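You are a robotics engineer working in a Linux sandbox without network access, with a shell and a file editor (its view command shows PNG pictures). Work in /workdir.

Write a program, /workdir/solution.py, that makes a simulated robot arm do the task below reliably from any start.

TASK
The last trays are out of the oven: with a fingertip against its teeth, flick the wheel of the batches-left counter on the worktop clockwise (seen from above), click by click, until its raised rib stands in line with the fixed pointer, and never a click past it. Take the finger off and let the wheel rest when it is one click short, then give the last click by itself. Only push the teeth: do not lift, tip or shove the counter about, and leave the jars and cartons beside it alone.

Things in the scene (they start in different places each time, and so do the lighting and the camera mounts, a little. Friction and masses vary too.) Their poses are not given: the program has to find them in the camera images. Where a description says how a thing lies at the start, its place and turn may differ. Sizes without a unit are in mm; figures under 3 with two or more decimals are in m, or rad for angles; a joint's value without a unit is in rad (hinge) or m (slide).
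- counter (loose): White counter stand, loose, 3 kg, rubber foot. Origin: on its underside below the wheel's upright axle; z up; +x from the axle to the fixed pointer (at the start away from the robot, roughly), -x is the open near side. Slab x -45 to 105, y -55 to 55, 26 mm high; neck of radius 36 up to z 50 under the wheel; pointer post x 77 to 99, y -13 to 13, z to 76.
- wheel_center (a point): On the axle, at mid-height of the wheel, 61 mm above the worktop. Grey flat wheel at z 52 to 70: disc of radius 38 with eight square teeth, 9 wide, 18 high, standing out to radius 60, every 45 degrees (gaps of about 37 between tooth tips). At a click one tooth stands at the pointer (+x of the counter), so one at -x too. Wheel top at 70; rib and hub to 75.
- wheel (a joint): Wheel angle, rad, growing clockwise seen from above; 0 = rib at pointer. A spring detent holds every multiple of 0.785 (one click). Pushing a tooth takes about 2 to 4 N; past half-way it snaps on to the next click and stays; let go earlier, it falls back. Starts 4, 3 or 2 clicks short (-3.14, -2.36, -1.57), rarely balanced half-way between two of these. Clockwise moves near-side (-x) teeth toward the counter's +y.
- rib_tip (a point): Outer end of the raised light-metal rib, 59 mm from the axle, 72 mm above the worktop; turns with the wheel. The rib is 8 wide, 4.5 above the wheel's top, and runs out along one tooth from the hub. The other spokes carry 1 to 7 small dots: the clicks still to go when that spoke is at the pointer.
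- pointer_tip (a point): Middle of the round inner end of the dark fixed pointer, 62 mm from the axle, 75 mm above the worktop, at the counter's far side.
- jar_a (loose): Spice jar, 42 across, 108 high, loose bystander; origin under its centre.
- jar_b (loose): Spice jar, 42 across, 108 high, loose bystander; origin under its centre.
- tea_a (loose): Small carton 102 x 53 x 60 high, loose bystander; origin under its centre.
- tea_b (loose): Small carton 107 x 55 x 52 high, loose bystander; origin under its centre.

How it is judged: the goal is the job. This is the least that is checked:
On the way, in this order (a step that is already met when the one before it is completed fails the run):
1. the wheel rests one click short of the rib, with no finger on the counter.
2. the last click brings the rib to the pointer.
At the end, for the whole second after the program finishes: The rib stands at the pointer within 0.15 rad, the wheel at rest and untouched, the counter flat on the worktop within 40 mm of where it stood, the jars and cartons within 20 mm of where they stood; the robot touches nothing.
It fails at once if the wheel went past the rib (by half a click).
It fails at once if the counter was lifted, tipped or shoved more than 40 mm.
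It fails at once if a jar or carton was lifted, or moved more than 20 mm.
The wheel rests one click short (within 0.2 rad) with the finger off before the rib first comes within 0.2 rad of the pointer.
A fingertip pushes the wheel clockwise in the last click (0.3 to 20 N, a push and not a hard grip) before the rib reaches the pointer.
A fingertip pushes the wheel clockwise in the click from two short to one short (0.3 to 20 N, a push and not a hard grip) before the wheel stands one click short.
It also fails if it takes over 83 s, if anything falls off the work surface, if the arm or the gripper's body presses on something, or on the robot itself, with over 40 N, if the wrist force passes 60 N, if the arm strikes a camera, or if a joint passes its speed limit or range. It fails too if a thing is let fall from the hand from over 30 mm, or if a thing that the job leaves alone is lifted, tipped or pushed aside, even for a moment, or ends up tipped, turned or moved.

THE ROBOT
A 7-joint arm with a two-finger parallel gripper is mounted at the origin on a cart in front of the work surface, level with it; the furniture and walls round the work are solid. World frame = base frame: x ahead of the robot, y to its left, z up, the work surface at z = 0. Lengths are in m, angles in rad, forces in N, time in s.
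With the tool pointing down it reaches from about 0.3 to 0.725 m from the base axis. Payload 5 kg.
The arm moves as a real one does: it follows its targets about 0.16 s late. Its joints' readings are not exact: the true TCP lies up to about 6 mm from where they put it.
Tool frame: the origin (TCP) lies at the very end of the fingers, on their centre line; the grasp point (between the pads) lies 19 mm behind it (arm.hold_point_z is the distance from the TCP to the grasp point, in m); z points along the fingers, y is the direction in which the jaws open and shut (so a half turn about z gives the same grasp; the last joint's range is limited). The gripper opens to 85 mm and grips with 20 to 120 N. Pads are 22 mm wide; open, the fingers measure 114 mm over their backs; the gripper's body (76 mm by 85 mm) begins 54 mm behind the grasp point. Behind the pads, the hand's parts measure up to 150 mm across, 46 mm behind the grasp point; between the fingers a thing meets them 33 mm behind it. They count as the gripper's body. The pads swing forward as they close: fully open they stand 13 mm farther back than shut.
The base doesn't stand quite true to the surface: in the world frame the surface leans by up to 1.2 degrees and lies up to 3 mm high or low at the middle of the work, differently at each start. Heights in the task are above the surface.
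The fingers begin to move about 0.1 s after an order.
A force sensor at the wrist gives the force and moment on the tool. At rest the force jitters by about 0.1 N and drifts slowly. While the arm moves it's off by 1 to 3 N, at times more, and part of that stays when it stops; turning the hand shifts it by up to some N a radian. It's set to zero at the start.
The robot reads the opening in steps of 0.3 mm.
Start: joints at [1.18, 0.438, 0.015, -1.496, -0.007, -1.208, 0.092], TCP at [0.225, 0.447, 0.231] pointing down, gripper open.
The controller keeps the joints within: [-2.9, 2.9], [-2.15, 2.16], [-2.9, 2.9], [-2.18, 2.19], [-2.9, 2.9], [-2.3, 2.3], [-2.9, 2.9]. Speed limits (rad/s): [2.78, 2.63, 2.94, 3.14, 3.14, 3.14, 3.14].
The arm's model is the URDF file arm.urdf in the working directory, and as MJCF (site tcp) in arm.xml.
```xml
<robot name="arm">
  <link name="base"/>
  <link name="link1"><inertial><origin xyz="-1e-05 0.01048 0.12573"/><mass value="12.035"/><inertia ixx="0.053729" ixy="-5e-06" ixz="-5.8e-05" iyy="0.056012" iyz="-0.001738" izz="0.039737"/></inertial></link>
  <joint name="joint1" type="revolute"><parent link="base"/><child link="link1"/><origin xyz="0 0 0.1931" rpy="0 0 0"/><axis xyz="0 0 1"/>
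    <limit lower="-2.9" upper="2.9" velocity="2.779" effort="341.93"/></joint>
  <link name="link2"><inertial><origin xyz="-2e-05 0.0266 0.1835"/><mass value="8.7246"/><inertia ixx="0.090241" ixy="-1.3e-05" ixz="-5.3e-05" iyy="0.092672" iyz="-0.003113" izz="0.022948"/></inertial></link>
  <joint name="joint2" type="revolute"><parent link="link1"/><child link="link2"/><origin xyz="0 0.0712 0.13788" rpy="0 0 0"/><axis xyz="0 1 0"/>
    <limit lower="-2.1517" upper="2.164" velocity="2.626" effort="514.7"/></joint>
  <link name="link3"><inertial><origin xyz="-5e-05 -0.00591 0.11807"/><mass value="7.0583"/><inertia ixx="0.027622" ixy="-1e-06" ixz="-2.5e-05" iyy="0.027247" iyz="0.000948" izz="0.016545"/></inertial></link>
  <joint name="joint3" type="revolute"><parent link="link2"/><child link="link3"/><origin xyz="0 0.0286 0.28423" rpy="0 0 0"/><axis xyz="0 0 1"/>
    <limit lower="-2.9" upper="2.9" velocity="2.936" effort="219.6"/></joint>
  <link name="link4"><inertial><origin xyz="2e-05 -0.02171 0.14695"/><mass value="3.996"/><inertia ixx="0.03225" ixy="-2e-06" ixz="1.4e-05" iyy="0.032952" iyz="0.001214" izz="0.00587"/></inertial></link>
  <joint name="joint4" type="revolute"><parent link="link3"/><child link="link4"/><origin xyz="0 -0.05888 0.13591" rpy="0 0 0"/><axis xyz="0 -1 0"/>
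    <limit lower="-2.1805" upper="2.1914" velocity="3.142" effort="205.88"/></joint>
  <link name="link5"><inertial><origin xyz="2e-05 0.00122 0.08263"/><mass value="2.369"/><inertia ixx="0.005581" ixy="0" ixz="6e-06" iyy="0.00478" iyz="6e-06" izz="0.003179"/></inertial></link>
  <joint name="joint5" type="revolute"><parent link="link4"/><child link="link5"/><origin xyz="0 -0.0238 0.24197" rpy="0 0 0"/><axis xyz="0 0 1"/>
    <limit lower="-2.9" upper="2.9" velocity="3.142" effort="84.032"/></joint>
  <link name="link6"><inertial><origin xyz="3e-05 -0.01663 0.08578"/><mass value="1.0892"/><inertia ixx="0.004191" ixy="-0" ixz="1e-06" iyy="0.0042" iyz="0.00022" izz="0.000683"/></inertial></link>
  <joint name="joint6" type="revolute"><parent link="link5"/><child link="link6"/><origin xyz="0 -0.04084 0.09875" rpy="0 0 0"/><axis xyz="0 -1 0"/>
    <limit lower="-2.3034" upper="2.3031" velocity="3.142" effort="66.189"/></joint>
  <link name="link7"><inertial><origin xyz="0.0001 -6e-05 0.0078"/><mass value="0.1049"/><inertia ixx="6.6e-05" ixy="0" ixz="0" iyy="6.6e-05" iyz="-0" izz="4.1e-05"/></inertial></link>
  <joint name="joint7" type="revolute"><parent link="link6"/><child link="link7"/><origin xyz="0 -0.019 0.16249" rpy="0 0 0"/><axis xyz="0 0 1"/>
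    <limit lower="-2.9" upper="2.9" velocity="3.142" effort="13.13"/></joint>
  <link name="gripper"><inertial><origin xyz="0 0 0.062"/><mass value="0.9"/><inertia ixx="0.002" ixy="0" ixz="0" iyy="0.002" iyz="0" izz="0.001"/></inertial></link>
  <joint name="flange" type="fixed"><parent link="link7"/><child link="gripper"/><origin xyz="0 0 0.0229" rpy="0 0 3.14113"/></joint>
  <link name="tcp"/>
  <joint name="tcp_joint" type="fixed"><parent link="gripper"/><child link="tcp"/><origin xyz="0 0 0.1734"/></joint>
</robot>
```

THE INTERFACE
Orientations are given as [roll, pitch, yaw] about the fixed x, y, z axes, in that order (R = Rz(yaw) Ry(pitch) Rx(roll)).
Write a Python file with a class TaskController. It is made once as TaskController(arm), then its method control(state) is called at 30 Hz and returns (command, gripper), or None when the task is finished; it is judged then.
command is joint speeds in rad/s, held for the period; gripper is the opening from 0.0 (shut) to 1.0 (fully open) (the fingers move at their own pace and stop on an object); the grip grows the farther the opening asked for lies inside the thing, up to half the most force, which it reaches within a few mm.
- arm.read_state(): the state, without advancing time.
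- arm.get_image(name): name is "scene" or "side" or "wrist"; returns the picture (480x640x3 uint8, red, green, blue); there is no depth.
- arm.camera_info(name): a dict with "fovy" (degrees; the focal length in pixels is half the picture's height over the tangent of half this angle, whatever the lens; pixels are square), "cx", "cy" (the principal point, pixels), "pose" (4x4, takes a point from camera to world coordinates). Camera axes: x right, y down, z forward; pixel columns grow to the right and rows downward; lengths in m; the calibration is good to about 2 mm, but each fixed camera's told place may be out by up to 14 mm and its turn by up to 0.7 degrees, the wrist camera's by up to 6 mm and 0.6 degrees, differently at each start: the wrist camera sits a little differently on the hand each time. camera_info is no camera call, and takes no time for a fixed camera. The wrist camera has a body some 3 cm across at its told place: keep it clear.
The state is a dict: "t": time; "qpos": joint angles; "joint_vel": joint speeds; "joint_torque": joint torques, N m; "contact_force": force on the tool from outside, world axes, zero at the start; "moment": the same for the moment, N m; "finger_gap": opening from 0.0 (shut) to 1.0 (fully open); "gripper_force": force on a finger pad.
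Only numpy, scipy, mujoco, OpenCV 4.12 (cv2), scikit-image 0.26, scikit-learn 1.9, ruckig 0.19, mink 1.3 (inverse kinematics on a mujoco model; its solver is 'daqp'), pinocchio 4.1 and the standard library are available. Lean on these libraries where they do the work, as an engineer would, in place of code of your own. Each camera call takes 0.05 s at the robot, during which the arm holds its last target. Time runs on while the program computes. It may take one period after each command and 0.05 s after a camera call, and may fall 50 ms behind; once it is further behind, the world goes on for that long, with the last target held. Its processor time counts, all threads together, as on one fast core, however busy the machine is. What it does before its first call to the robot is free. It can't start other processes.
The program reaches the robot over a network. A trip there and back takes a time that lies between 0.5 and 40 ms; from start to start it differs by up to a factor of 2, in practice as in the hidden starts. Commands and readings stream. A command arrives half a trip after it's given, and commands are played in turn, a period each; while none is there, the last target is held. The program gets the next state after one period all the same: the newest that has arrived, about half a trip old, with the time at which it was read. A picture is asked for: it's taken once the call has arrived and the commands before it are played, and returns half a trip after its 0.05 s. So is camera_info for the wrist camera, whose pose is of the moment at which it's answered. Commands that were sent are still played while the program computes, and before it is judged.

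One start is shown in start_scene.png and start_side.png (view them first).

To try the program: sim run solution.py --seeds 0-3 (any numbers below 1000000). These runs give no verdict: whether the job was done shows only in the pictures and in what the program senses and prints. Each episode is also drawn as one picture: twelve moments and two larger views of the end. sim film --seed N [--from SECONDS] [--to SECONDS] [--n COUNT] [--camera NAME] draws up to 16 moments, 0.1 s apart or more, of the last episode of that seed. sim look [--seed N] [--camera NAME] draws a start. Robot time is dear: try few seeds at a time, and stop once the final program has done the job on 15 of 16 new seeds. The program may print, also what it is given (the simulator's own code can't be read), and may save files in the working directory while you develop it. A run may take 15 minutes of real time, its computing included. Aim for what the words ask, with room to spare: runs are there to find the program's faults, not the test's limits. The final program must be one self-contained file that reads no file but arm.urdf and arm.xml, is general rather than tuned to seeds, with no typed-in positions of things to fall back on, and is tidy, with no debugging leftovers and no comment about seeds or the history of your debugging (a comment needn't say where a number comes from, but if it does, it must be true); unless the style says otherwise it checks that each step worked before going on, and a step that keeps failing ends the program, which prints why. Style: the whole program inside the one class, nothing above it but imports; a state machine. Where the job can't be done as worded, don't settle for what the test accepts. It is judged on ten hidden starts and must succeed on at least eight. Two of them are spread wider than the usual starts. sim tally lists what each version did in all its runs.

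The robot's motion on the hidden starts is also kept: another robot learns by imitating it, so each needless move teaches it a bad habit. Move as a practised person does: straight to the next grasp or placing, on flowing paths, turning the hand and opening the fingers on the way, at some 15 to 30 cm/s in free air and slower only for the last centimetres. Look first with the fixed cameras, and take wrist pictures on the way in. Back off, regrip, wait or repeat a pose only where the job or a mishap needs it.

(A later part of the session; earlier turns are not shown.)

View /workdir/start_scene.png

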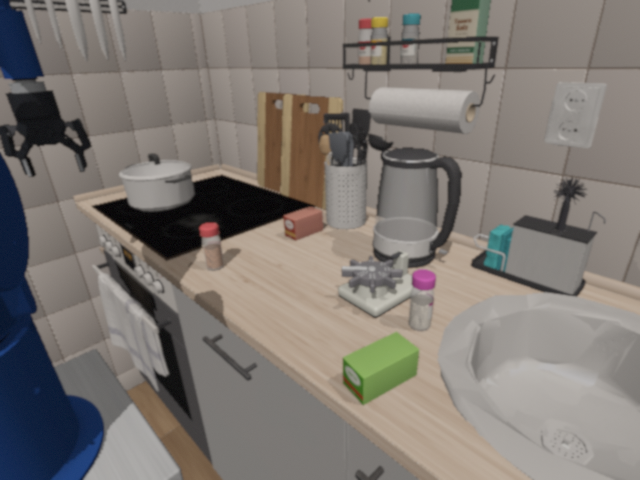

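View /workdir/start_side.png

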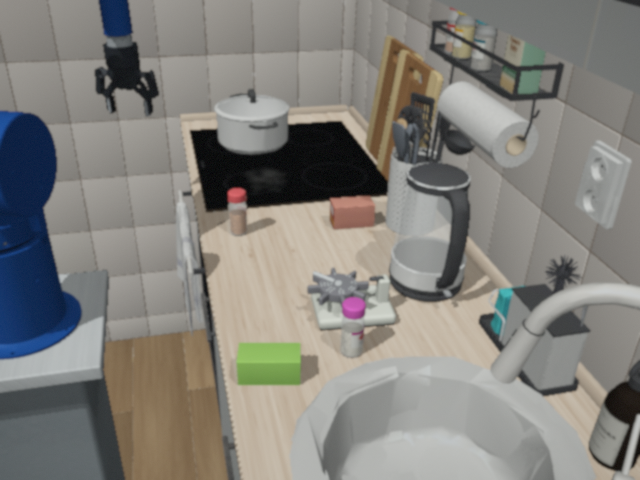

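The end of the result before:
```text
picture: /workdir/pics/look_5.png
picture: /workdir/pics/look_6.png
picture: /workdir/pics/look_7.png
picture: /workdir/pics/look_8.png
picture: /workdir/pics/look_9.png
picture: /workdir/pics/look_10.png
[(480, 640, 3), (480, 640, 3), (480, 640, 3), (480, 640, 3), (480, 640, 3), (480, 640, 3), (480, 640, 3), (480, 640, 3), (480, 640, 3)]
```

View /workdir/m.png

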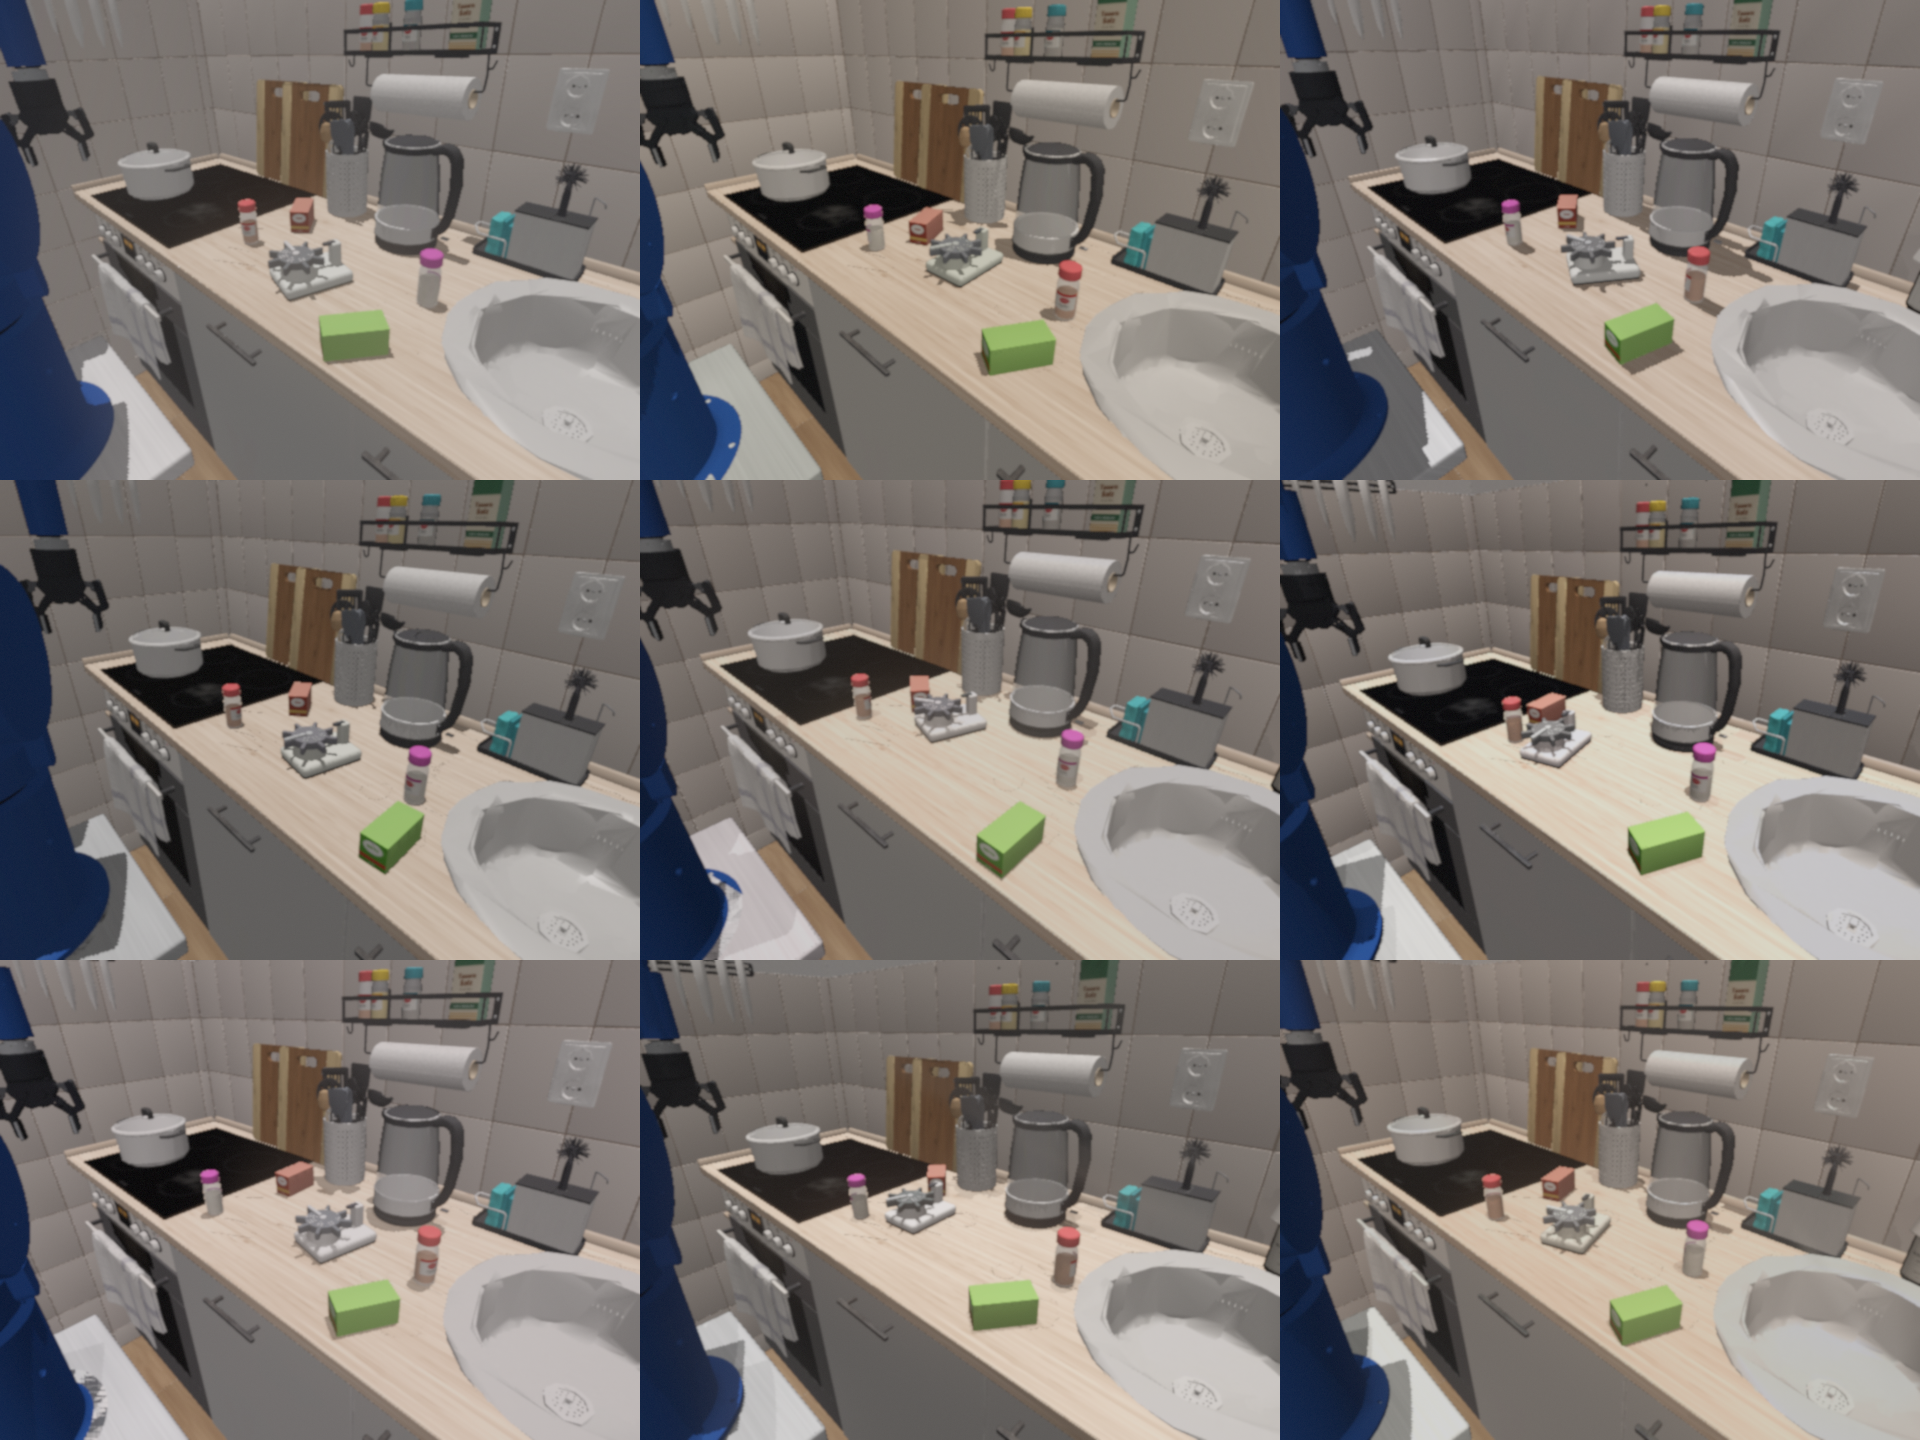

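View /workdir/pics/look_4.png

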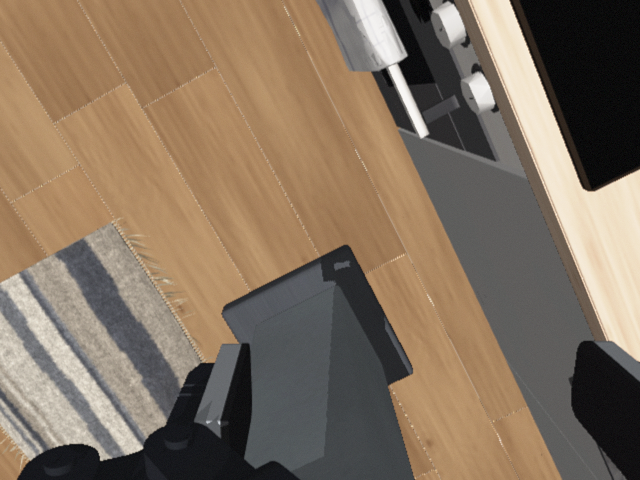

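```bash
cd /workdir; mkdir -p data; cat > grab.py <<'E'
import numpy as np, pickle, time
class TaskController:
    def __init__(s, arm):
        s.arm=arm
    def control(s, st):
        d={n:(s.arm.get_image(n), s.arm.camera_info(n)) for n in ("scene","side","wrist")}
        d['st']=st
        np.set_printoptions(precision=4,suppress=True)
        for n in ("scene","side","wrist"): print(n,d[n][1])
        print(st, [a for a in dir(s.arm) if a[0]!='_'], s.arm.hold_point_z)
        pickle.dump(d,open(f'data/g_{time.time():.2f}.pkl','wb'))
        return None
E
sim run grab.py --seeds 0-1; ls data pics
```

```text
seed 0: ran (1.47 s)
  peaks (forces smoothed over 0.04 s; joint_speed as a share of its limit): {'wrist_N': 0.03, 'joint_speed': 0.0}
  printed:
    scene {'fovy': 63.16128051198861, 'cx': 326.89918680203493, 'cy': 240.70322753575965, 'pose': array([[ 0.6931, -0.3445,  0.6331,  0.0461],
           [-0.7195, -0.2772,  0.6368, -0.5208],
           [-0.0439, -0.8969, -0.44  ,  0.4476],
           [ 0.    ,  0.    ,  0.    ,  1.    ]])}
    side {'fovy': 41.04229019760609, 'cx': 318.87348540811274, 'cy': 249.06968094084127, 'pose': array([[ 0.9572, -0.1695,  0.2345,  0.2714],
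           [-0.2877, -0.4721,  0.8333, -1.0695],
           [-0.0305, -0.8651, -0.5007,  0.73  ],
           [ 0.    ,  0.    ,  0.    ,  1.    ]])}
    wrist {'fovy': 48.15369258242531, 'cx': 314.704242662878, 'cy': 244.14365276962954, 'pose': array([[ 0.8937, -0.4322, -0.1202,  0.2329],
           [-0.4486, -0.8611, -0.2394,  0.5184],
           [-0.    ,  0.2678, -0.9635,  0.3721],
           [ 0.    ,  0.    ,  0.    ,  1.    ]])}
    {'t': 0.0, 'qpos': array([ 1.1803,  0.4381,  0.0151, -1.4968, -0.0067, -1.208 ,  0.0917]), 'joint_vel': array([-0.0009, -0.0005, -0.0009, -0.0003,  0.0007,  0.0016,  0.0001]), 'joint_torque': array([ -0.1011, -71.5786,  -3.6336,  18.8388,  -1.1261,  -0.0191,
             0.0089]), 'contact_force': array([0., 0., 0.]), 'moment': array([-0.0039, -0.0025, -0.0059]), 'gripper_force': 0.0, 'finger_gap': 0.999344262295082} ['Unreachable', 'camera_info', 'get_image', 'hold_point_z', 'read_state'] 0.0187
seed 1: ran (1.47 s)
  peaks (forces smoothed over 0.04 s; joint_speed as a share of its limit): {'wrist_N': 0.04, 'joint_speed': 0.0}
  printed:
    scene {'fovy': 63.16128051198861, 'cx': 326.89918680203493, 'cy': 240.70322753575965, 'pose': array([[ 0.698 , -0.3358,  0.6325,  0.073 ],
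           [-0.7159, -0.3075,  0.6268, -0.4946],
           [-0.0159, -0.8903, -0.455 ,  0.4549],
           [ 0.    ,  0.    ,  0.    ,  1.    ]])}
    side {'fovy': 41.04229019760609, 'cx': 318.87348540811274, 'cy': 249.06968094084127, 'pose': array([[ 0.961 , -0.1726,  0.216 ,  0.3016],
           [-0.2752, -0.5184,  0.8097, -1.0563],
           [-0.0278, -0.8375, -0.5457,  0.7695],
           [ 0.    ,  0.    ,  0.    ,  1.    ]])}
    wrist {'fovy': 48.15369258242531, 'cx': 314.704242662878, 'cy': 244.14365276962954, 'pose': array([[ 0.8937, -0.4322, -0.1202,  0.2329],
           [-0.4486, -0.8611, -0.2394,  0.5185],
           [-0.    ,  0.2678, -0.9635,  0.3721],
           [ 0.    ,  0.    ,  0.    ,  1.    ]])}
    {'t': 0.0, 'qpos': array([ 1.1803,  0.4381,  0.0151, -1.4968, -0.0067, -1.208 ,  0.0917]), 'joint_vel': array([-0.0008,  0.    ,  0.0011,  0.001 ,  0.0008,  0.0004,  0.0004]), 'joint_torque': array([ -0.9291, -70.152 ,  -3.7225,  26.2412,  -1.1558,   0.0401,
             0.0087]), 'contact_force': array([0., 0., 0.]), 'moment': array([ 0.0058, -0.0133,  0.0039]), 'gripper_force': 0.0, 'finger_gap': 0.999344262295082} ['Unreachable', 'camera_info', 'get_image', 'hold_point_z', 'read_state'] 0.0187
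2 run
data:
g_1799216065.33.pkl
g_1799216065.72.pkl

pics:
look_1.png
look_10.png
look_2.png
look_3.png
look_4.png
look_5.png
look_6.png
look_7.png
look_8.png
look_9.png
```

```bash
cd /workdir; cat > k.py <<'E'
import mujoco, numpy as np, pickle, glob, cv2
np.set_printoptions(precision=4,suppress=True)
m=mujoco.MjModel.from_xml_path('arm.xml'); d=mujoco.MjData(m)
def fk(q):
    d.qpos[:]=q; mujoco.mj_kinematics(m,d); T=np.eye(4); T[:3,:3]=d.site_xmat[0].reshape(3,3); T[:3,3]=d.site_xpos[0]; return T
def K(i):
    f=240/np.tan(np.radians(i['fovy'])/2); return np.array([[f,0,i['cx']],[0,f,i['cy']],[0,0,1]])
def back(i,u,v,z):
    r=i['pose'][:3,:3]@np.linalg.solve(K(i),[u,v,1]); o=i['pose'][:3,3]; return o+r*(z-o[2])/r[2]
def top(im,i,z,x0=.25,x1=.95,y0=-.45,y1=.5,s=.001):
    X,Y=np.meshgrid(np.arange(x1,x0,-s),np.arange(y1,y0,-s),indexing='ij')
    P=(np.stack([X,Y,X*0+z],-1)-i['pose'][:3,3])@i['pose'][:3,:3]@K(i).T
    return cv2.remap(im,(P[...,0]/P[...,2]).astype('f4'),(P[...,1]/P[...,2]).astype('f4'),cv2.INTER_CUBIC)
if __name__=='__main__':
    g=pickle.load(open(sorted(glob.glob('data/g_*'))[0],'rb'))
    T=fk(g['st']['qpos']); print(T); print(np.linalg.inv(T)@g['wrist'][1]['pose'])
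    cv2.imwrite('m.png',np.hstack([top(*g[n],.07) for n in('scene','side')])[...,::-1])
    cv2.imwrite('m2.png',np.hstack([g[n][0] for n in('scene','side')])[...,::-1])
E
python k.py
```

View /workdir/m.png

View /workdir/m2.png

```text
[[ 0.449   0.8935 -0.0006  0.2243]
 [ 0.8935 -0.449  -0.0012  0.4464]
 [-0.0013 -0.     -1.      0.2308]
 [ 0.      0.      0.      1.    ]]
[[ 0.0005 -0.9638 -0.2666  0.068 ]
 [ 1.      0.0004  0.0001 -0.0247]
 [-0.     -0.2666  0.9638 -0.1414]
 [ 0.      0.      0.      1.    ]]
```

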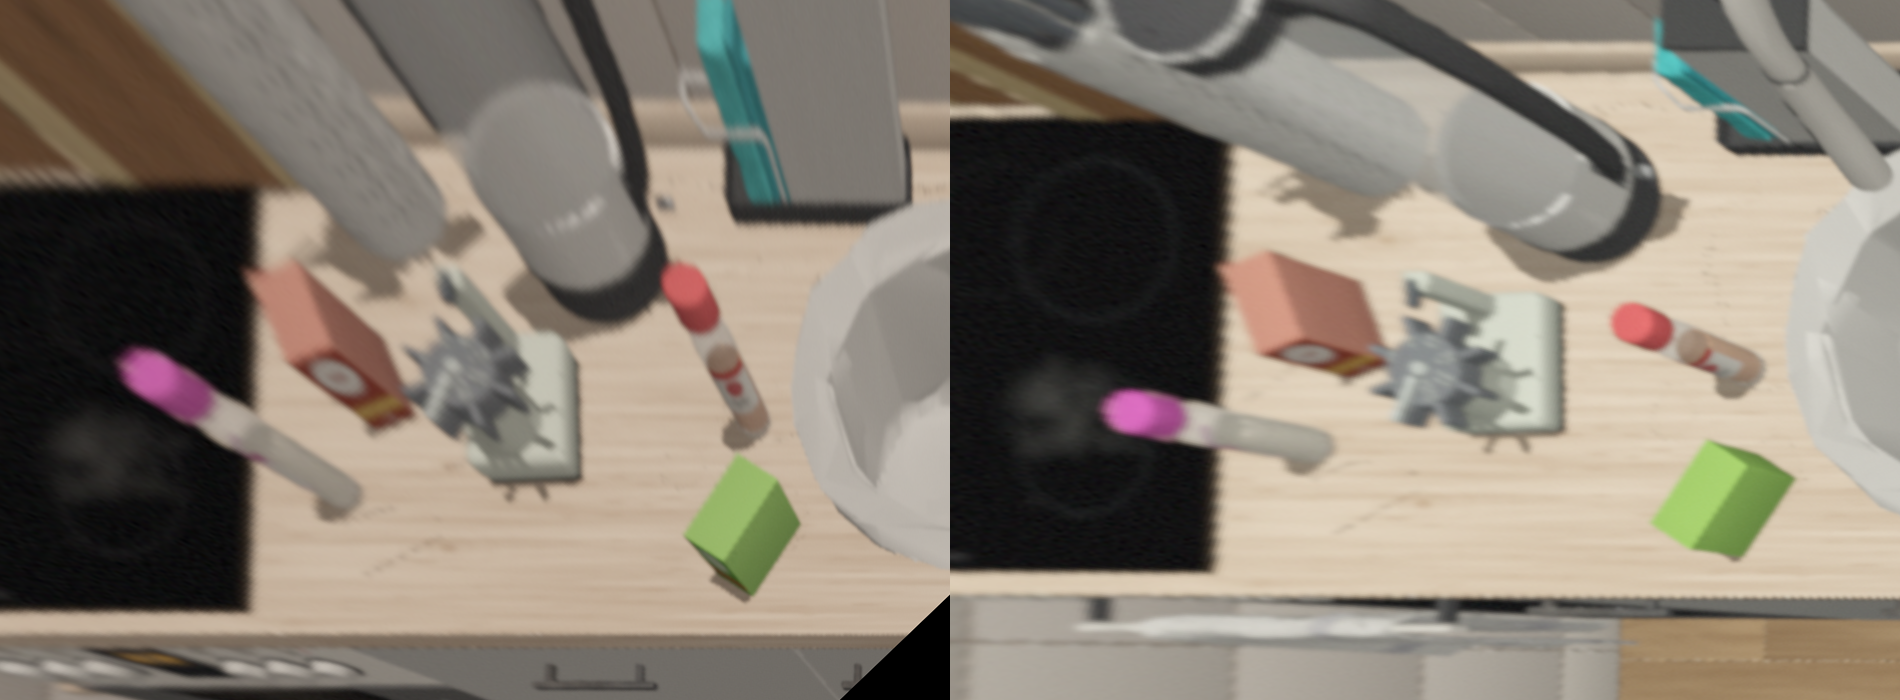

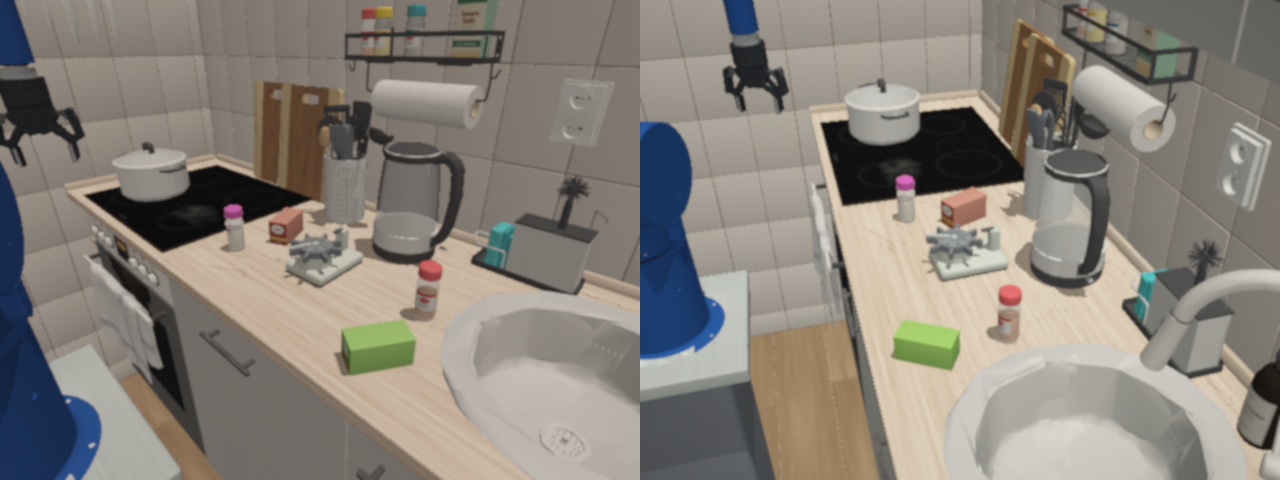

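```bash
cd /workdir; rm data/*; cat > grab.py <<'E'
import pickle, time
class TaskController:
    def __init__(s, arm):
        s.arm=arm
    def control(s, st):
        d={n:(s.arm.get_image(n), s.arm.camera_info(n)) for n in ("scene","side")}
        d['st']=st
        f=f'data/t_{time.time():.3f}.pkl'
        pickle.dump(d,open(f,'wb')); print('FILE',f)
        return None
E
cat > ren.py <<'E'
import sys,re,os
seed=None
for l in sys.stdin:
    m=re.match(r'seed (\d+)',l)
    if m: seed=int(m[1])
    m=re.search(r'FILE (\S+)',l)
    if m: os.rename(m[1],f'data/{sys.argv[1]}_{seed:04d}.pkl')
    elif len(sys.argv)<3: print(l,end='')
E
sim run grab.py --seeds 0-19 | python ren.py g q; python -c "
from k import *
G=[pickle.load(open(f,'rb')) for f in sorted(glob.glob('data/g_*'))]
im=[top(*g['side'],.07,.3,.8,-.33,.37,.0018) for g in G]
cv2.imwrite('m.png',np.vstack([np.hstack(im[i:i+5]) for i in range(0,20,5)])[...,::-1])
im=[top(*g['scene'],.07,.3,.8,-.33,.37,.0018) for g in G]
cv2.imwrite('m2.png',np.vstack([np.hstack(im[i:i+5]) for i in range(0,20,5)])[...,::-1])
"
```

View /workdir/m.png

View /workdir/m2.png

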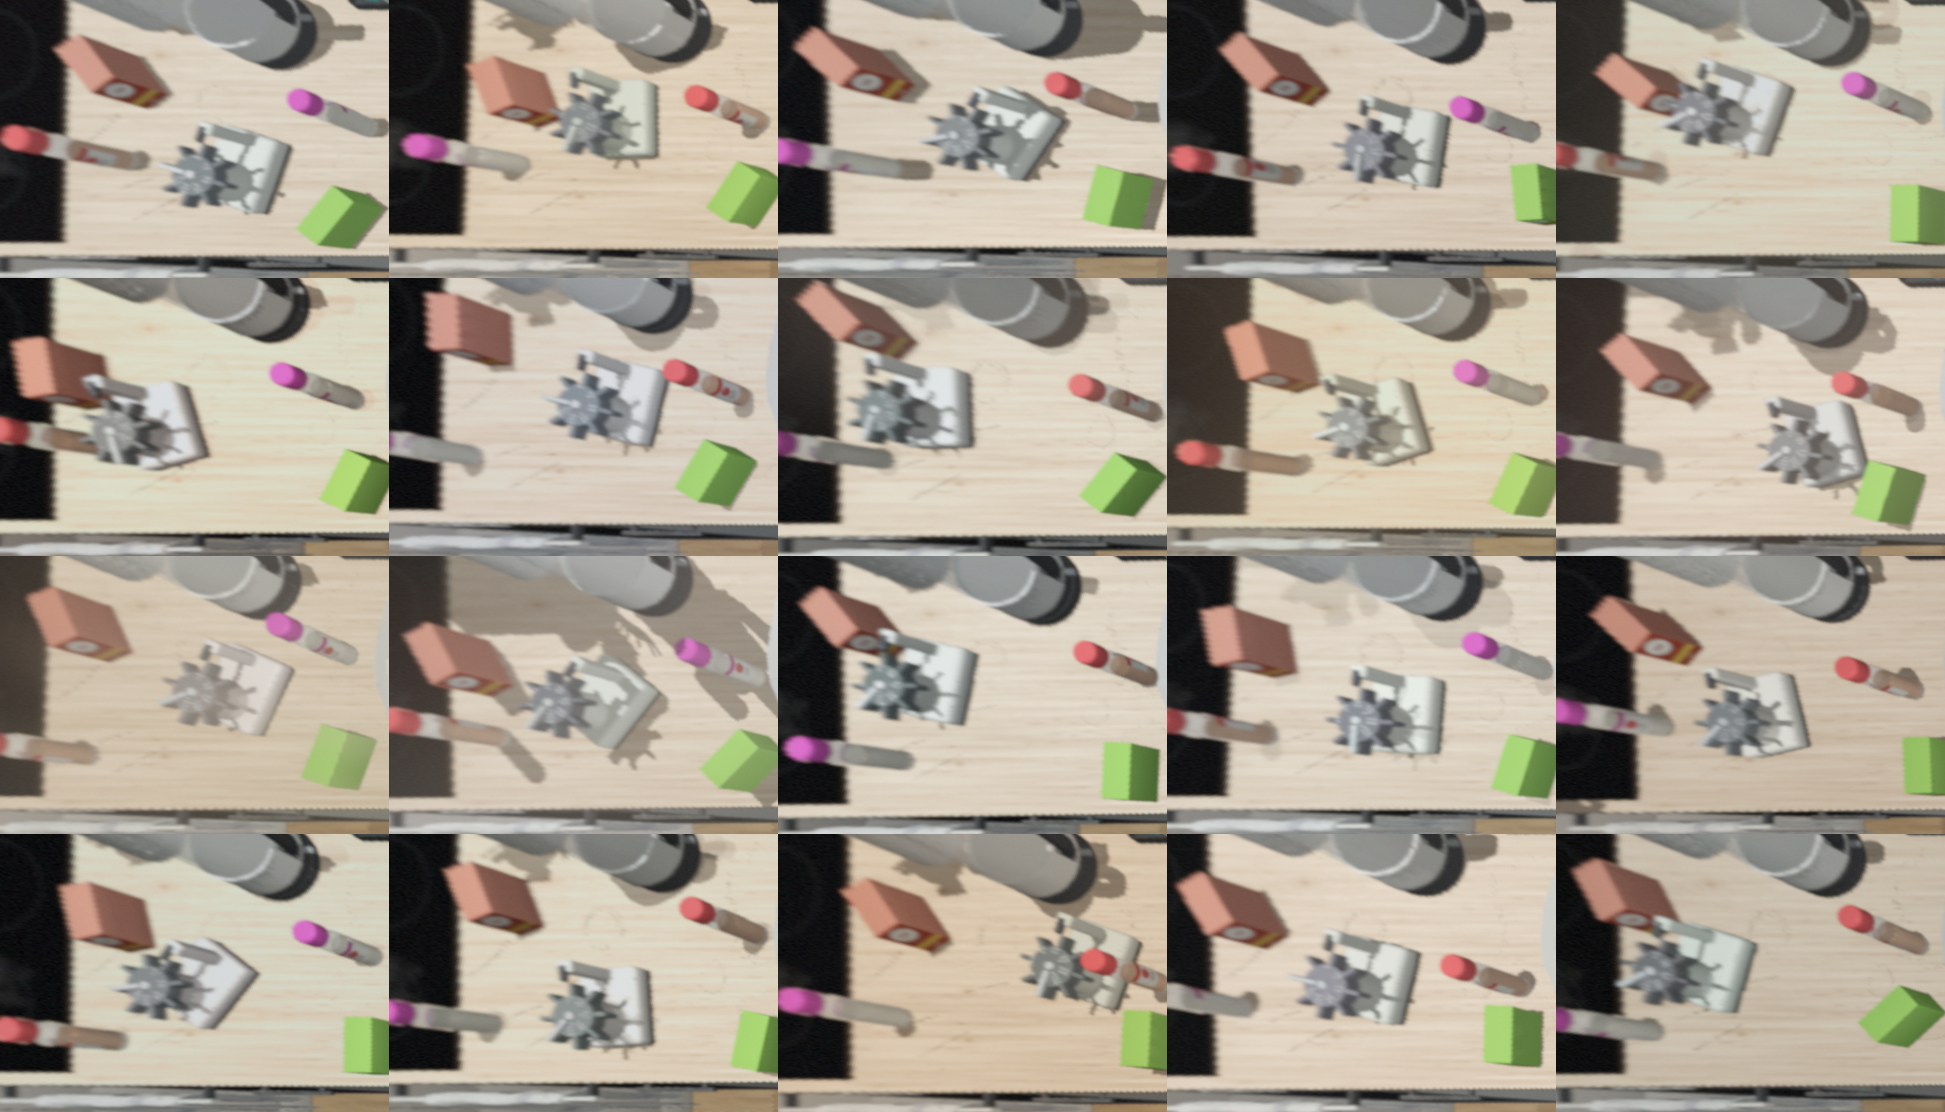

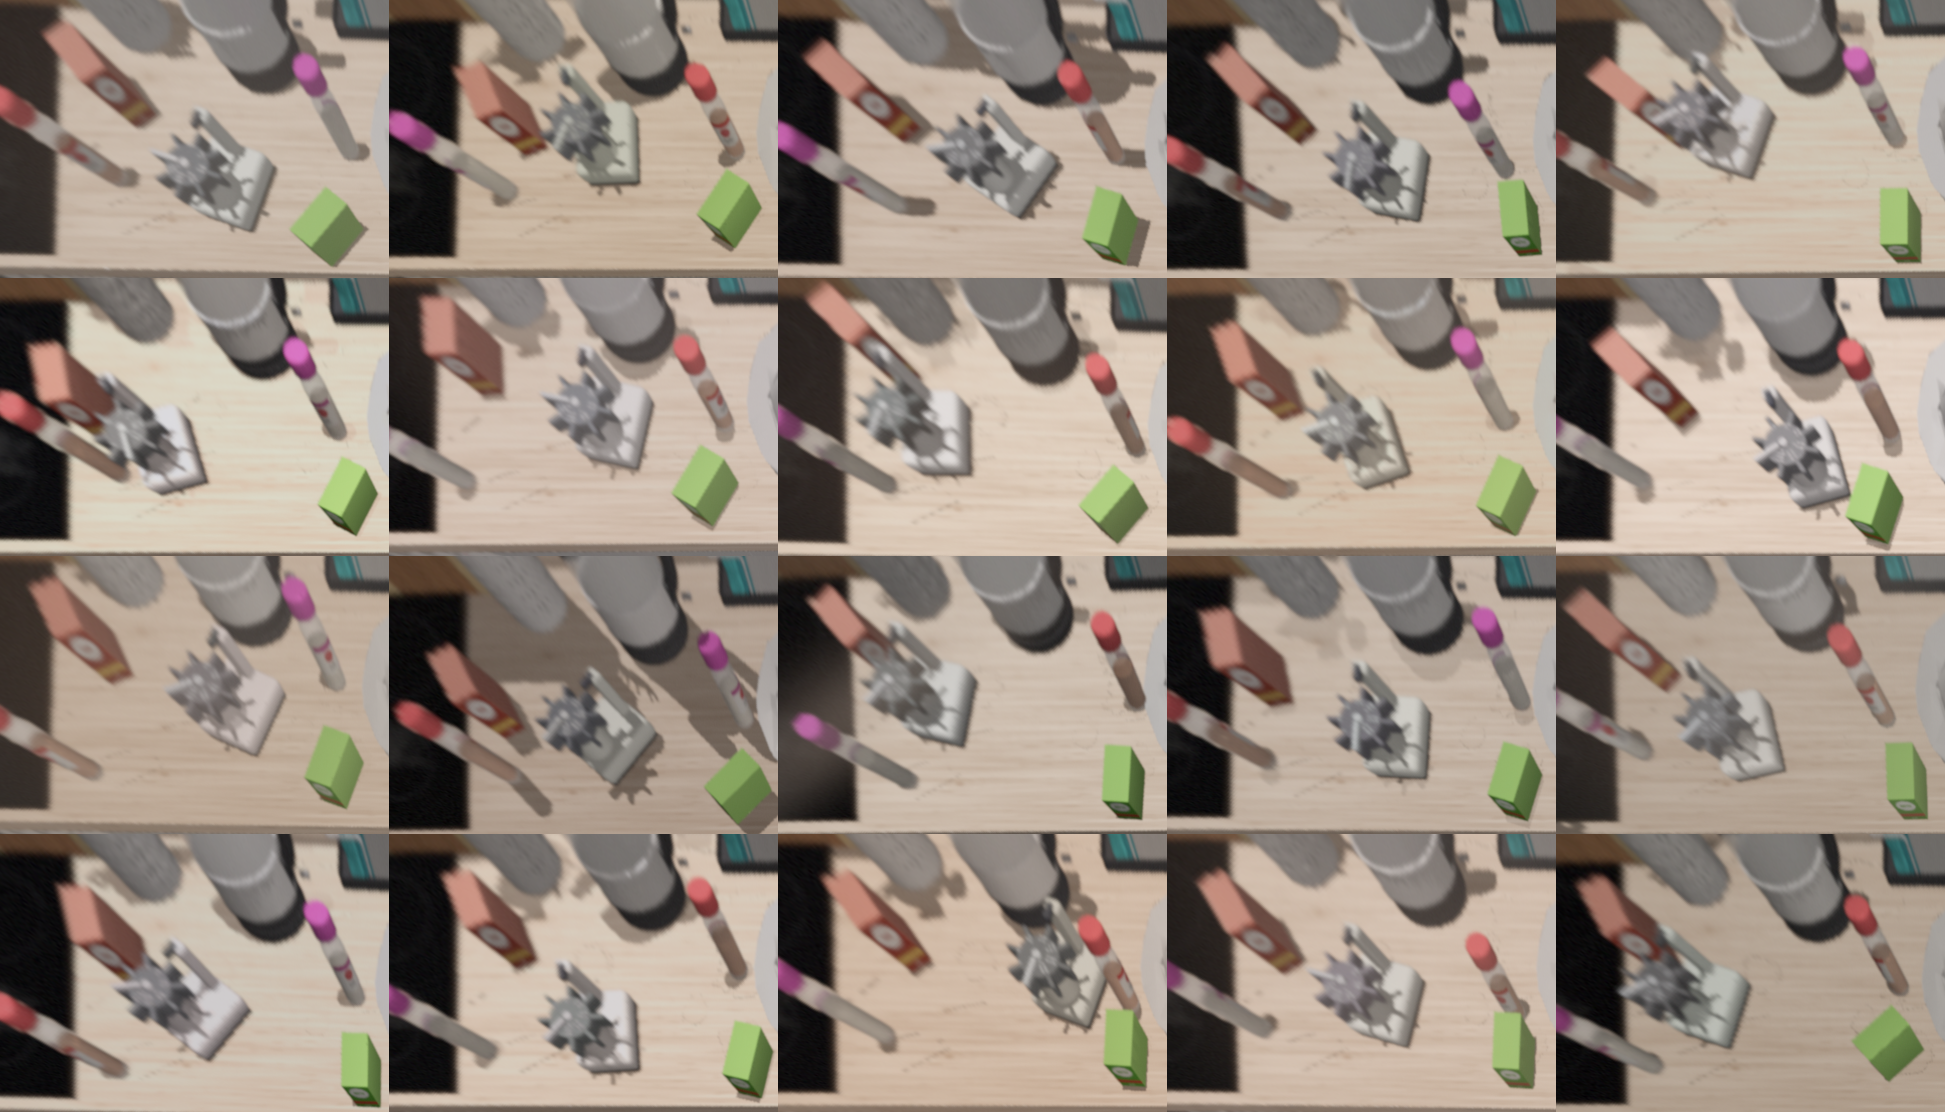

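```bash
cd /workdir; cat > coarse.py <<'E'
from k import *
import time
from scipy import ndimage
CLICK=np.pi/4
def rot(a): c,s=np.cos(a),np.sin(a); return np.array([[c,-s],[s,c]])
def box(x0,x1,h): return np.array([[x0,-h],[x1,-h],[x1,h],[x0,h]])
def circ(r,n=16): a=np.arange(n)*2*np.pi/n; return r*np.c_[np.cos(a),np.sin(a)]
WHEEL=np.vstack([box(.0377,.06,.0045)@rot(k*CLICK).T for k in range(8)])
def proj(cam,P):
    p=(P-cam['pose'][:3,3])@cam['pose'][:3,:3]@K(cam).T; return p[...,:2]/p[...,2:]
def feats(im):
    l=np.log(im.astype('f4')+12); return np.dstack([l.mean(2),l[...,0]-l[...,2]])
PARTS=[(box(-.045,.105,.055),0,.026,(-.25,0),(.05,0)),(circ(.036,8),.026,.05,(-.4,0),(-.4,0)),(WHEEL,.052,.07,(-.7,0),(-.45,0)),
 (box(.077,.099,.013),.026,.072,(-.2,0),(.05,0)),(box(.062,.092,.005),.072,.078,(-.7,0),(-.7,0))]
def render(cam,c,yaw,o,n):
    im=np.zeros((n,n,2),'f4'); im[...,1]=1
    for poly,z0,z1,cs,ct in PARTS:
        xy=poly@rot(yaw).T+c
        lo,hi=[np.round((proj(cam,np.c_[xy,np.full(len(xy),z)])-o)*16).astype('i4') for z in (z0,z1)]
        for quad in np.stack([lo,np.roll(lo,1,0),np.roll(hi,1,0),hi],1): cv2.fillConvexPoly(im,quad,cs,8,4)
        cv2.fillPoly(im,[hi],ct,8,4)
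    return cv2.GaussianBlur(im,(0,0),1.2)
def find(views):
    s=.004; xs=np.arange(.28,.82,s); ys=np.arange(-.42,.42,s)
    G=np.stack(np.meshgrid(xs,ys,[.066],indexing='ij'),-1)[:,:,0]
    r=np.hypot(*np.mgrid[-19:20,-19:20])*s
    t=np.clip((r-.04)/.02,0,1).astype('f4')
    tot=0;F=[]
    for im,cam in views:
        f=feats(im);F.append(f); uv=proj(cam,G).astype('f4')
        g=cv2.remap(f,uv,None,cv2.INTER_LINEAR,borderMode=cv2.BORDER_REPLICATE)
        sc=sum(cv2.matchTemplate(g[...,k].copy(),t,cv2.TM_CCOEFF_NORMED) for k in (0,1))
        tot=tot+cv2.GaussianBlur(sc,(0,0),2)
    pk=np.argwhere(tot==ndimage.maximum_filter(tot,15)); pk=pk[np.argsort(-tot[tuple(pk.T)])][:3]
    res=[]
    for p in pk:
        c=G[p[0]+19,p[1]+19,:2]; best=None; row=[]
        for yaw in np.radians(np.arange(-70,71,7)):
            sc=0;cs=[]
            for f,(im,cam) in zip(F,views):
                n=112;w=14
                mid=proj(cam,np.r_[c+[.025,0],.035]); o=np.round(mid-n/2).astype(int)
                T=render(cam,c,yaw,o,n)
                patch=cv2.getRectSubPix(f[...,0].copy(),(n+2*w,)*2,tuple(o+(n-1)/2)),cv2.getRectSubPix(f[...,1].copy(),(n+2*w,)*2,tuple(o+(n-1)/2))
                mask=cv2.dilate((T[...,1]<.5).astype('u1'),np.ones((9,9),'u1')).astype('f4')
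                m=sum(cv2.matchTemplate(patch[k],T[...,k].copy(),cv2.TM_CCOEFF_NORMED,mask=mask) for k in (0,1))
                _,v,_,l=cv2.minMaxLoc(np.nan_to_num(m)); sc+=v/4
                cs.append(back(cam,*(proj(cam,np.r_[c,.05])+np.array(l)-w),.05)[:2])
            row.append((sc,yaw,cs))
        b=max(row,key=lambda r:r[0]); res.append((b[0],tot[tuple(p)],b[1],np.mean(b[2],0),np.linalg.norm(b[2][0]-b[2][1])))
    return res
if __name__=='__main__':
    out=[]
    for f in sorted(glob.glob('data/g_*')):
        g=pickle.load(open(f,'rb')); t0=time.process_time(); res=find([g['scene'],g['side']])
        b=max(res,key=lambda r:r[0])
        print(f,'%.2fs'%(time.process_time()-t0),[(round(r[0],2),round(float(r[1]),2)) for r in res],round(np.degrees(b[2])),b[3],round(b[4],3))
        im,cam=g['side']; u=proj(cam,np.r_[b[3],.04]).astype(int); im=cv2.resize(im,None,fx=2,fy=2)
        for poly,z0,z1,*_ in PARTS[::2]:
            xy=poly@rot(b[2]).T+b[3]; cv2.polylines(im,[(proj(cam,np.c_[xy,np.full(len(xy),z1)])*2).astype('i4')],True,(255,0,0))
        out.append(im[2*u[1]-100:2*u[1]+100,2*u[0]-120:2*u[0]+160])
    cv2.imwrite('m.png',np.vstack([np.hstack(out[i:i+5]) for i in range(0,20,5)])[...,::-1])
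E
python coarse.py
```

View /workdir/m.png

```text
data/g_0000.pkl 3.46s [(0.78, 2.19), (0.39, 1.44), (0.33, 1.41)] -21 [0.496  0.0323] 0.023
data/g_0001.pkl 3.43s [(0.61, 2.1), (0.33, 1.78), (0.33, 1.73)] 14 [0.5799 0.03  ] 0.019
data/g_0002.pkl 3.32s [(0.7, 1.94), (0.35, 1.92), (0.37, 1.82)] -35 [0.548  0.0443] 0.022
data/g_0003.pkl 3.51s [(0.73, 2.16), (0.4, 1.77), (0.38, 1.69)] -7 [0.5249 0.0292] 0.021
data/g_0004.pkl 3.29s [(0.67, 1.77), (0.32, 1.57), (0.33, 1.34)] -21 [0.6013 0.1312] 0.016
data/g_0005.pkl 3.21s [(0.35, 1.58), (0.39, 1.46), (0.59, 1.43)] 14 [0.5263 0.1587] 0.023
data/g_0006.pkl 3.01s [(0.75, 2.33), (0.36, 1.54), (0.33, 1.26)] -14 [0.5734 0.0337] 0.005
data/g_0007.pkl 3.26s [(0.67, 2.03), (0.3, 1.36), (0.3, 1.18)] 14 [0.5665 0.1765] 0.017
data/g_0008.pkl 3.29s [(0.63, 2.05), (0.35, 1.23), (0.28, 1.04)] 21 [0.5378 0.0563] 0.022
data/g_0009.pkl 3.21s [(0.62, 1.9), (0.33, 1.29), (0.32, 1.2)] 28 [ 0.4992 -0.045 ] 0.012
data/g_0010.pkl 3.47s [(0.79, 2.1), (0.3, 1.08), (0.24, 1.0)] -21 [0.5635 0.0172] 0.02
data/g_0011.pkl 3.32s [(0.64, 1.76), (0.35, 1.36), (0.38, 1.08)] -42 [0.5245 0.0693] 0.037
data/g_0012.pkl 3.30s [(0.64, 1.76), (0.38, 1.58), (0.3, 1.46)] -7 [0.5703 0.1701] 0.02
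data/g_0013.pkl 3.22s [(0.77, 2.42), (0.39, 2.03), (0.36, 1.86)] 0 [0.5074 0.0262] 0.006
data/g_0014.pkl 3.14s [(0.74, 2.11), (0.33, 1.45), (0.2, 1.08)] 7 [0.5074 0.0874] 0.033
data/g_0015.pkl 3.22s [(0.66, 1.88), (0.31, 1.75), (0.38, 1.72)] -35 [0.5251 0.1048] 0.005
data/g_0016.pkl 3.02s [(0.74, 2.26), (0.36, 2.0), (0.35, 1.92)] 7 [0.473  0.0439] 0.005
data/g_0017.pkl 3.22s [(0.37, 1.84), (0.38, 1.74), (0.35, 1.66)] -14 [ 0.5668 -0.11  ] 0.031
data/g_0018.pkl 3.00s [(0.76, 2.14), (0.34, 1.47), (0.32, 1.29)] -14 [0.5335 0.0708] 0.036
data/g_0019.pkl 2.94s [(0.38, 1.8), (0.6, 1.8), (0.33, 1.42)] -14 [0.5421 0.1842] 0.023
```

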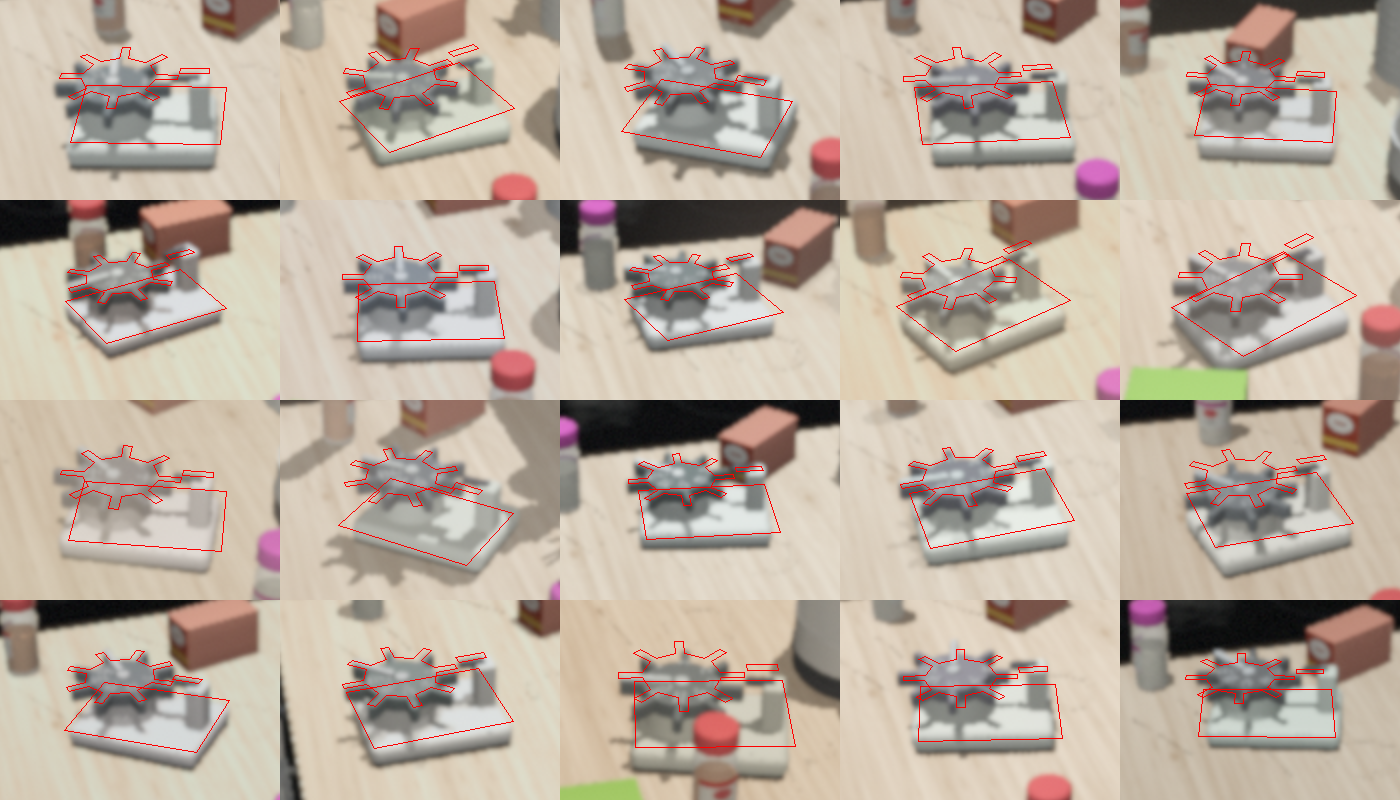

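```bash
cd /workdir; cat > coarse2.py <<'E'
from coarse import *
def find(views):
    s=.005; xs=np.arange(.28,.82,s); ys=np.arange(-.42,.42,s)
    G=np.stack(np.meshgrid(xs,ys,[.066],indexing='ij'),-1)[:,:,0]
    r=np.hypot(*np.mgrid[-15:16,-15:16])*s
    t=np.clip((r-.04)/.02,0,1).astype('f4')
    tot=0;F=[]
    for im,cam in views:
        l=np.log(cv2.pyrDown(im).astype('f4')+12)
        lum=l.mean(2); warm=l[...,0]-l[...,2]; off=np.abs(l[...,1]-(l[...,0]+l[...,2])/2)
        uv=proj(cam,G).astype('f4')/2
        rect=lambda a: cv2.remap(a,uv,None,cv2.INTER_LINEAR,borderMode=cv2.BORDER_REPLICATE)
        L,W=rect(lum),rect(warm); br=L>np.median(L); l0,w0=np.median(L[br]),np.median(W[br])
        other=np.clip(np.maximum.reduce([(off-.07)/.05,(warm-w0-.1)/.1,(l0-1.3-lum)/.3]),0,1)
        f=[(1-other)*np.clip(lum-l0,-.8,.1),(1-other)*np.clip(warm-w0,-.3,0)]
        F.append(f)
        tot=tot+cv2.GaussianBlur(sum(cv2.matchTemplate(rect(a),t,cv2.TM_CCOEFF_NORMED) for a in f),(0,0),2)
    pk=np.argwhere(tot==ndimage.maximum_filter(tot,13)); pk=pk[np.argsort(-tot[tuple(pk.T)])][:4]
    def match(c,yaw):
        sc=0;cs=[]
        for f,(im,cam) in zip(F,views):
            n=56;w=7
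            o=np.round(proj(cam,np.r_[c+[.025,0],.035])/2-n/2)
            T=np.zeros((n,n,2),'f4'); T[...,1]=1
            for poly,z0,z1,cs_,ct in PARTS:
                xy=poly@rot(yaw).T+c
                lo,hi=[np.round((proj(cam,np.c_[xy,np.full(len(xy),z)])/2-o)*16).astype('i4') for z in (z0,z1)]
                for a in (0,.33,.66): cv2.fillPoly(T,[(lo+a*(hi-lo)).astype('i4')],cs_,8,4)
                cv2.fillPoly(T,[hi],ct,8,4)
            v,u=np.nonzero(cv2.dilate((T[...,1]<.5).astype('u1'),np.ones((5,5),'u1')))
            m=0
            for k in (0,1):
                P=cv2.getRectSubPix(f[k],(n+2*w,)*2,tuple(o+(n-1)/2))
                A=np.lib.stride_tricks.sliding_window_view(P,(2*w+1,)*2)[v,u].reshape(len(v),-1)
                tt=T[v,u,k]-T[v,u,k].mean(); A=A-A.mean(0)
                m=m+tt@A/(np.linalg.norm(tt)*np.sqrt(np.einsum('ij,ij->j',A,A))+1e-6)
            i=m.argmax(); sc+=m[i]/4
            cs.append(back(cam,*(proj(cam,np.r_[c,.05])+2*(np.array(divmod(i,2*w+1))[::-1]-w)),.05)[:2])
        return sc,yaw,np.mean(cs,0)
    res=[max((match(G[p[0]+15,p[1]+15,:2],y) for y in np.radians(np.arange(-60,61,20))),key=lambda r:r[0]) for p in pk]
    b=max(res,key=lambda r:r[0])
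    b=max((match(b[2],b[1]+y) for y in np.radians(np.arange(-15,16,5))),key=lambda r:r[0])
    return b,[(round(float(r[0]),2),round(float(tot[tuple(p)]),2)) for r,p in zip(res,pk)]
if __name__=='__main__':
    cv2.setNumThreads(0)
    for f in sorted(glob.glob('data/g_*')):
        g=pickle.load(open(f,'rb')); t0=time.process_time(); b,res=find([g['scene'],g['side']])
        print(f,'%.2fs'%(time.process_time()-t0),res,round(b[0],2),round(np.degrees(b[1])),b[2])
E
OMP_NUM_THREADS=1 OPENBLAS_NUM_THREADS=1 python coarse2.py
```

```text
data/g_0000.pkl 0.88s [(0.72, 2.26), (0.19, 1.44), (0.29, 1.23), (0.1, 1.23)] 0.75 -20 [0.4955 0.0297]
data/g_0001.pkl 0.74s [(0.61, 2.37), (0.28, 1.43), (0.27, 0.98), (0.24, 0.95)] 0.63 10 [0.5808 0.0321]
data/g_0002.pkl 0.55s [(0.63, 1.99), (0.27, 1.56), (0.19, 1.17), (0.2, 0.9)] 0.66 -35 [0.5483 0.0465]
data/g_0003.pkl 0.52s [(0.63, 2.2), (0.24, 1.26), (0.27, 1.1), (0.23, 1.04)] 0.7 -10 [0.5272 0.0296]
data/g_0004.pkl 0.48s [(0.67, 2.19), (0.24, 1.04), (0.16, 0.95), (0.2, 0.91)] 0.69 -20 [0.603  0.1337]
data/g_0005.pkl 0.57s [(0.67, 1.75), (0.26, 1.3), (0.19, 0.86), (0.25, 0.82)] 0.71 15 [0.5287 0.1588]
data/g_0006.pkl 0.58s [(0.68, 2.39), (0.34, 1.8), (0.28, 1.25), (0.21, 0.84)] 0.73 -10 [0.5714 0.0297]
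data/g_0007.pkl 0.48s [(0.63, 2.1), (0.23, 1.31), (0.24, 1.02), (0.23, 0.85)] 0.67 10 [0.5698 0.1807]
data/g_0008.pkl 0.64s [(0.61, 2.15), (0.18, 1.07), (0.21, 0.93), (0.25, 0.8)] 0.63 20 [0.538  0.0572]
data/g_0009.pkl 0.64s [(0.6, 1.95), (0.31, 1.39), (0.25, 1.18), (0.24, 1.0)] 0.62 20 [ 0.4964 -0.044 ]
data/g_0010.pkl 0.78s [(0.71, 2.14), (0.18, 1.15), (0.21, 0.88), (0.05, 0.85)] 0.74 -25 [0.5638 0.0198]
data/g_0011.pkl 0.62s [(0.57, 1.79), (0.2, 0.94), (0.2, 0.87), (0.3, 0.76)] 0.59 -40 [0.5234 0.0707]
data/g_0012.pkl 0.46s [(0.65, 1.94), (0.35, 1.73), (0.26, 1.35), (0.21, 1.06)] 0.68 -5 [0.5735 0.1758]
data/g_0013.pkl 0.68s [(0.71, 2.46), (0.22, 1.44), (0.26, 1.2), (0.29, 1.19)] 0.74 -5 [0.5057 0.0286]
data/g_0014.pkl 0.65s [(0.68, 2.16), (0.21, 1.04), (0.23, 0.97), (0.14, 0.75)] 0.72 5 [0.5066 0.086 ]
data/g_0015.pkl 0.48s [(0.69, 2.33), (0.26, 1.26), (0.17, 1.26), (0.19, 0.89)] 0.72 -40 [0.5286 0.1079]
data/g_0016.pkl 0.47s [(0.68, 2.32), (0.31, 1.87), (0.29, 1.23), (0.2, 0.7)] 0.71 5 [0.4728 0.0441]
data/g_0017.pkl 0.50s [(0.54, 2.21), (0.31, 1.58), (0.29, 1.08), (0.25, 0.97)] 0.55 -20 [ 0.573  -0.1055]
data/g_0018.pkl 0.72s [(0.68, 2.19), (0.3, 1.49), (0.28, 1.32), (0.22, 1.08)] 0.74 -15 [0.5346 0.0712]
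data/g_0019.pkl 0.57s [(0.72, 2.03), (0.24, 1.1), (0.22, 1.06), (0.2, 0.71)] 0.74 -20 [0.5475 0.1991]
```

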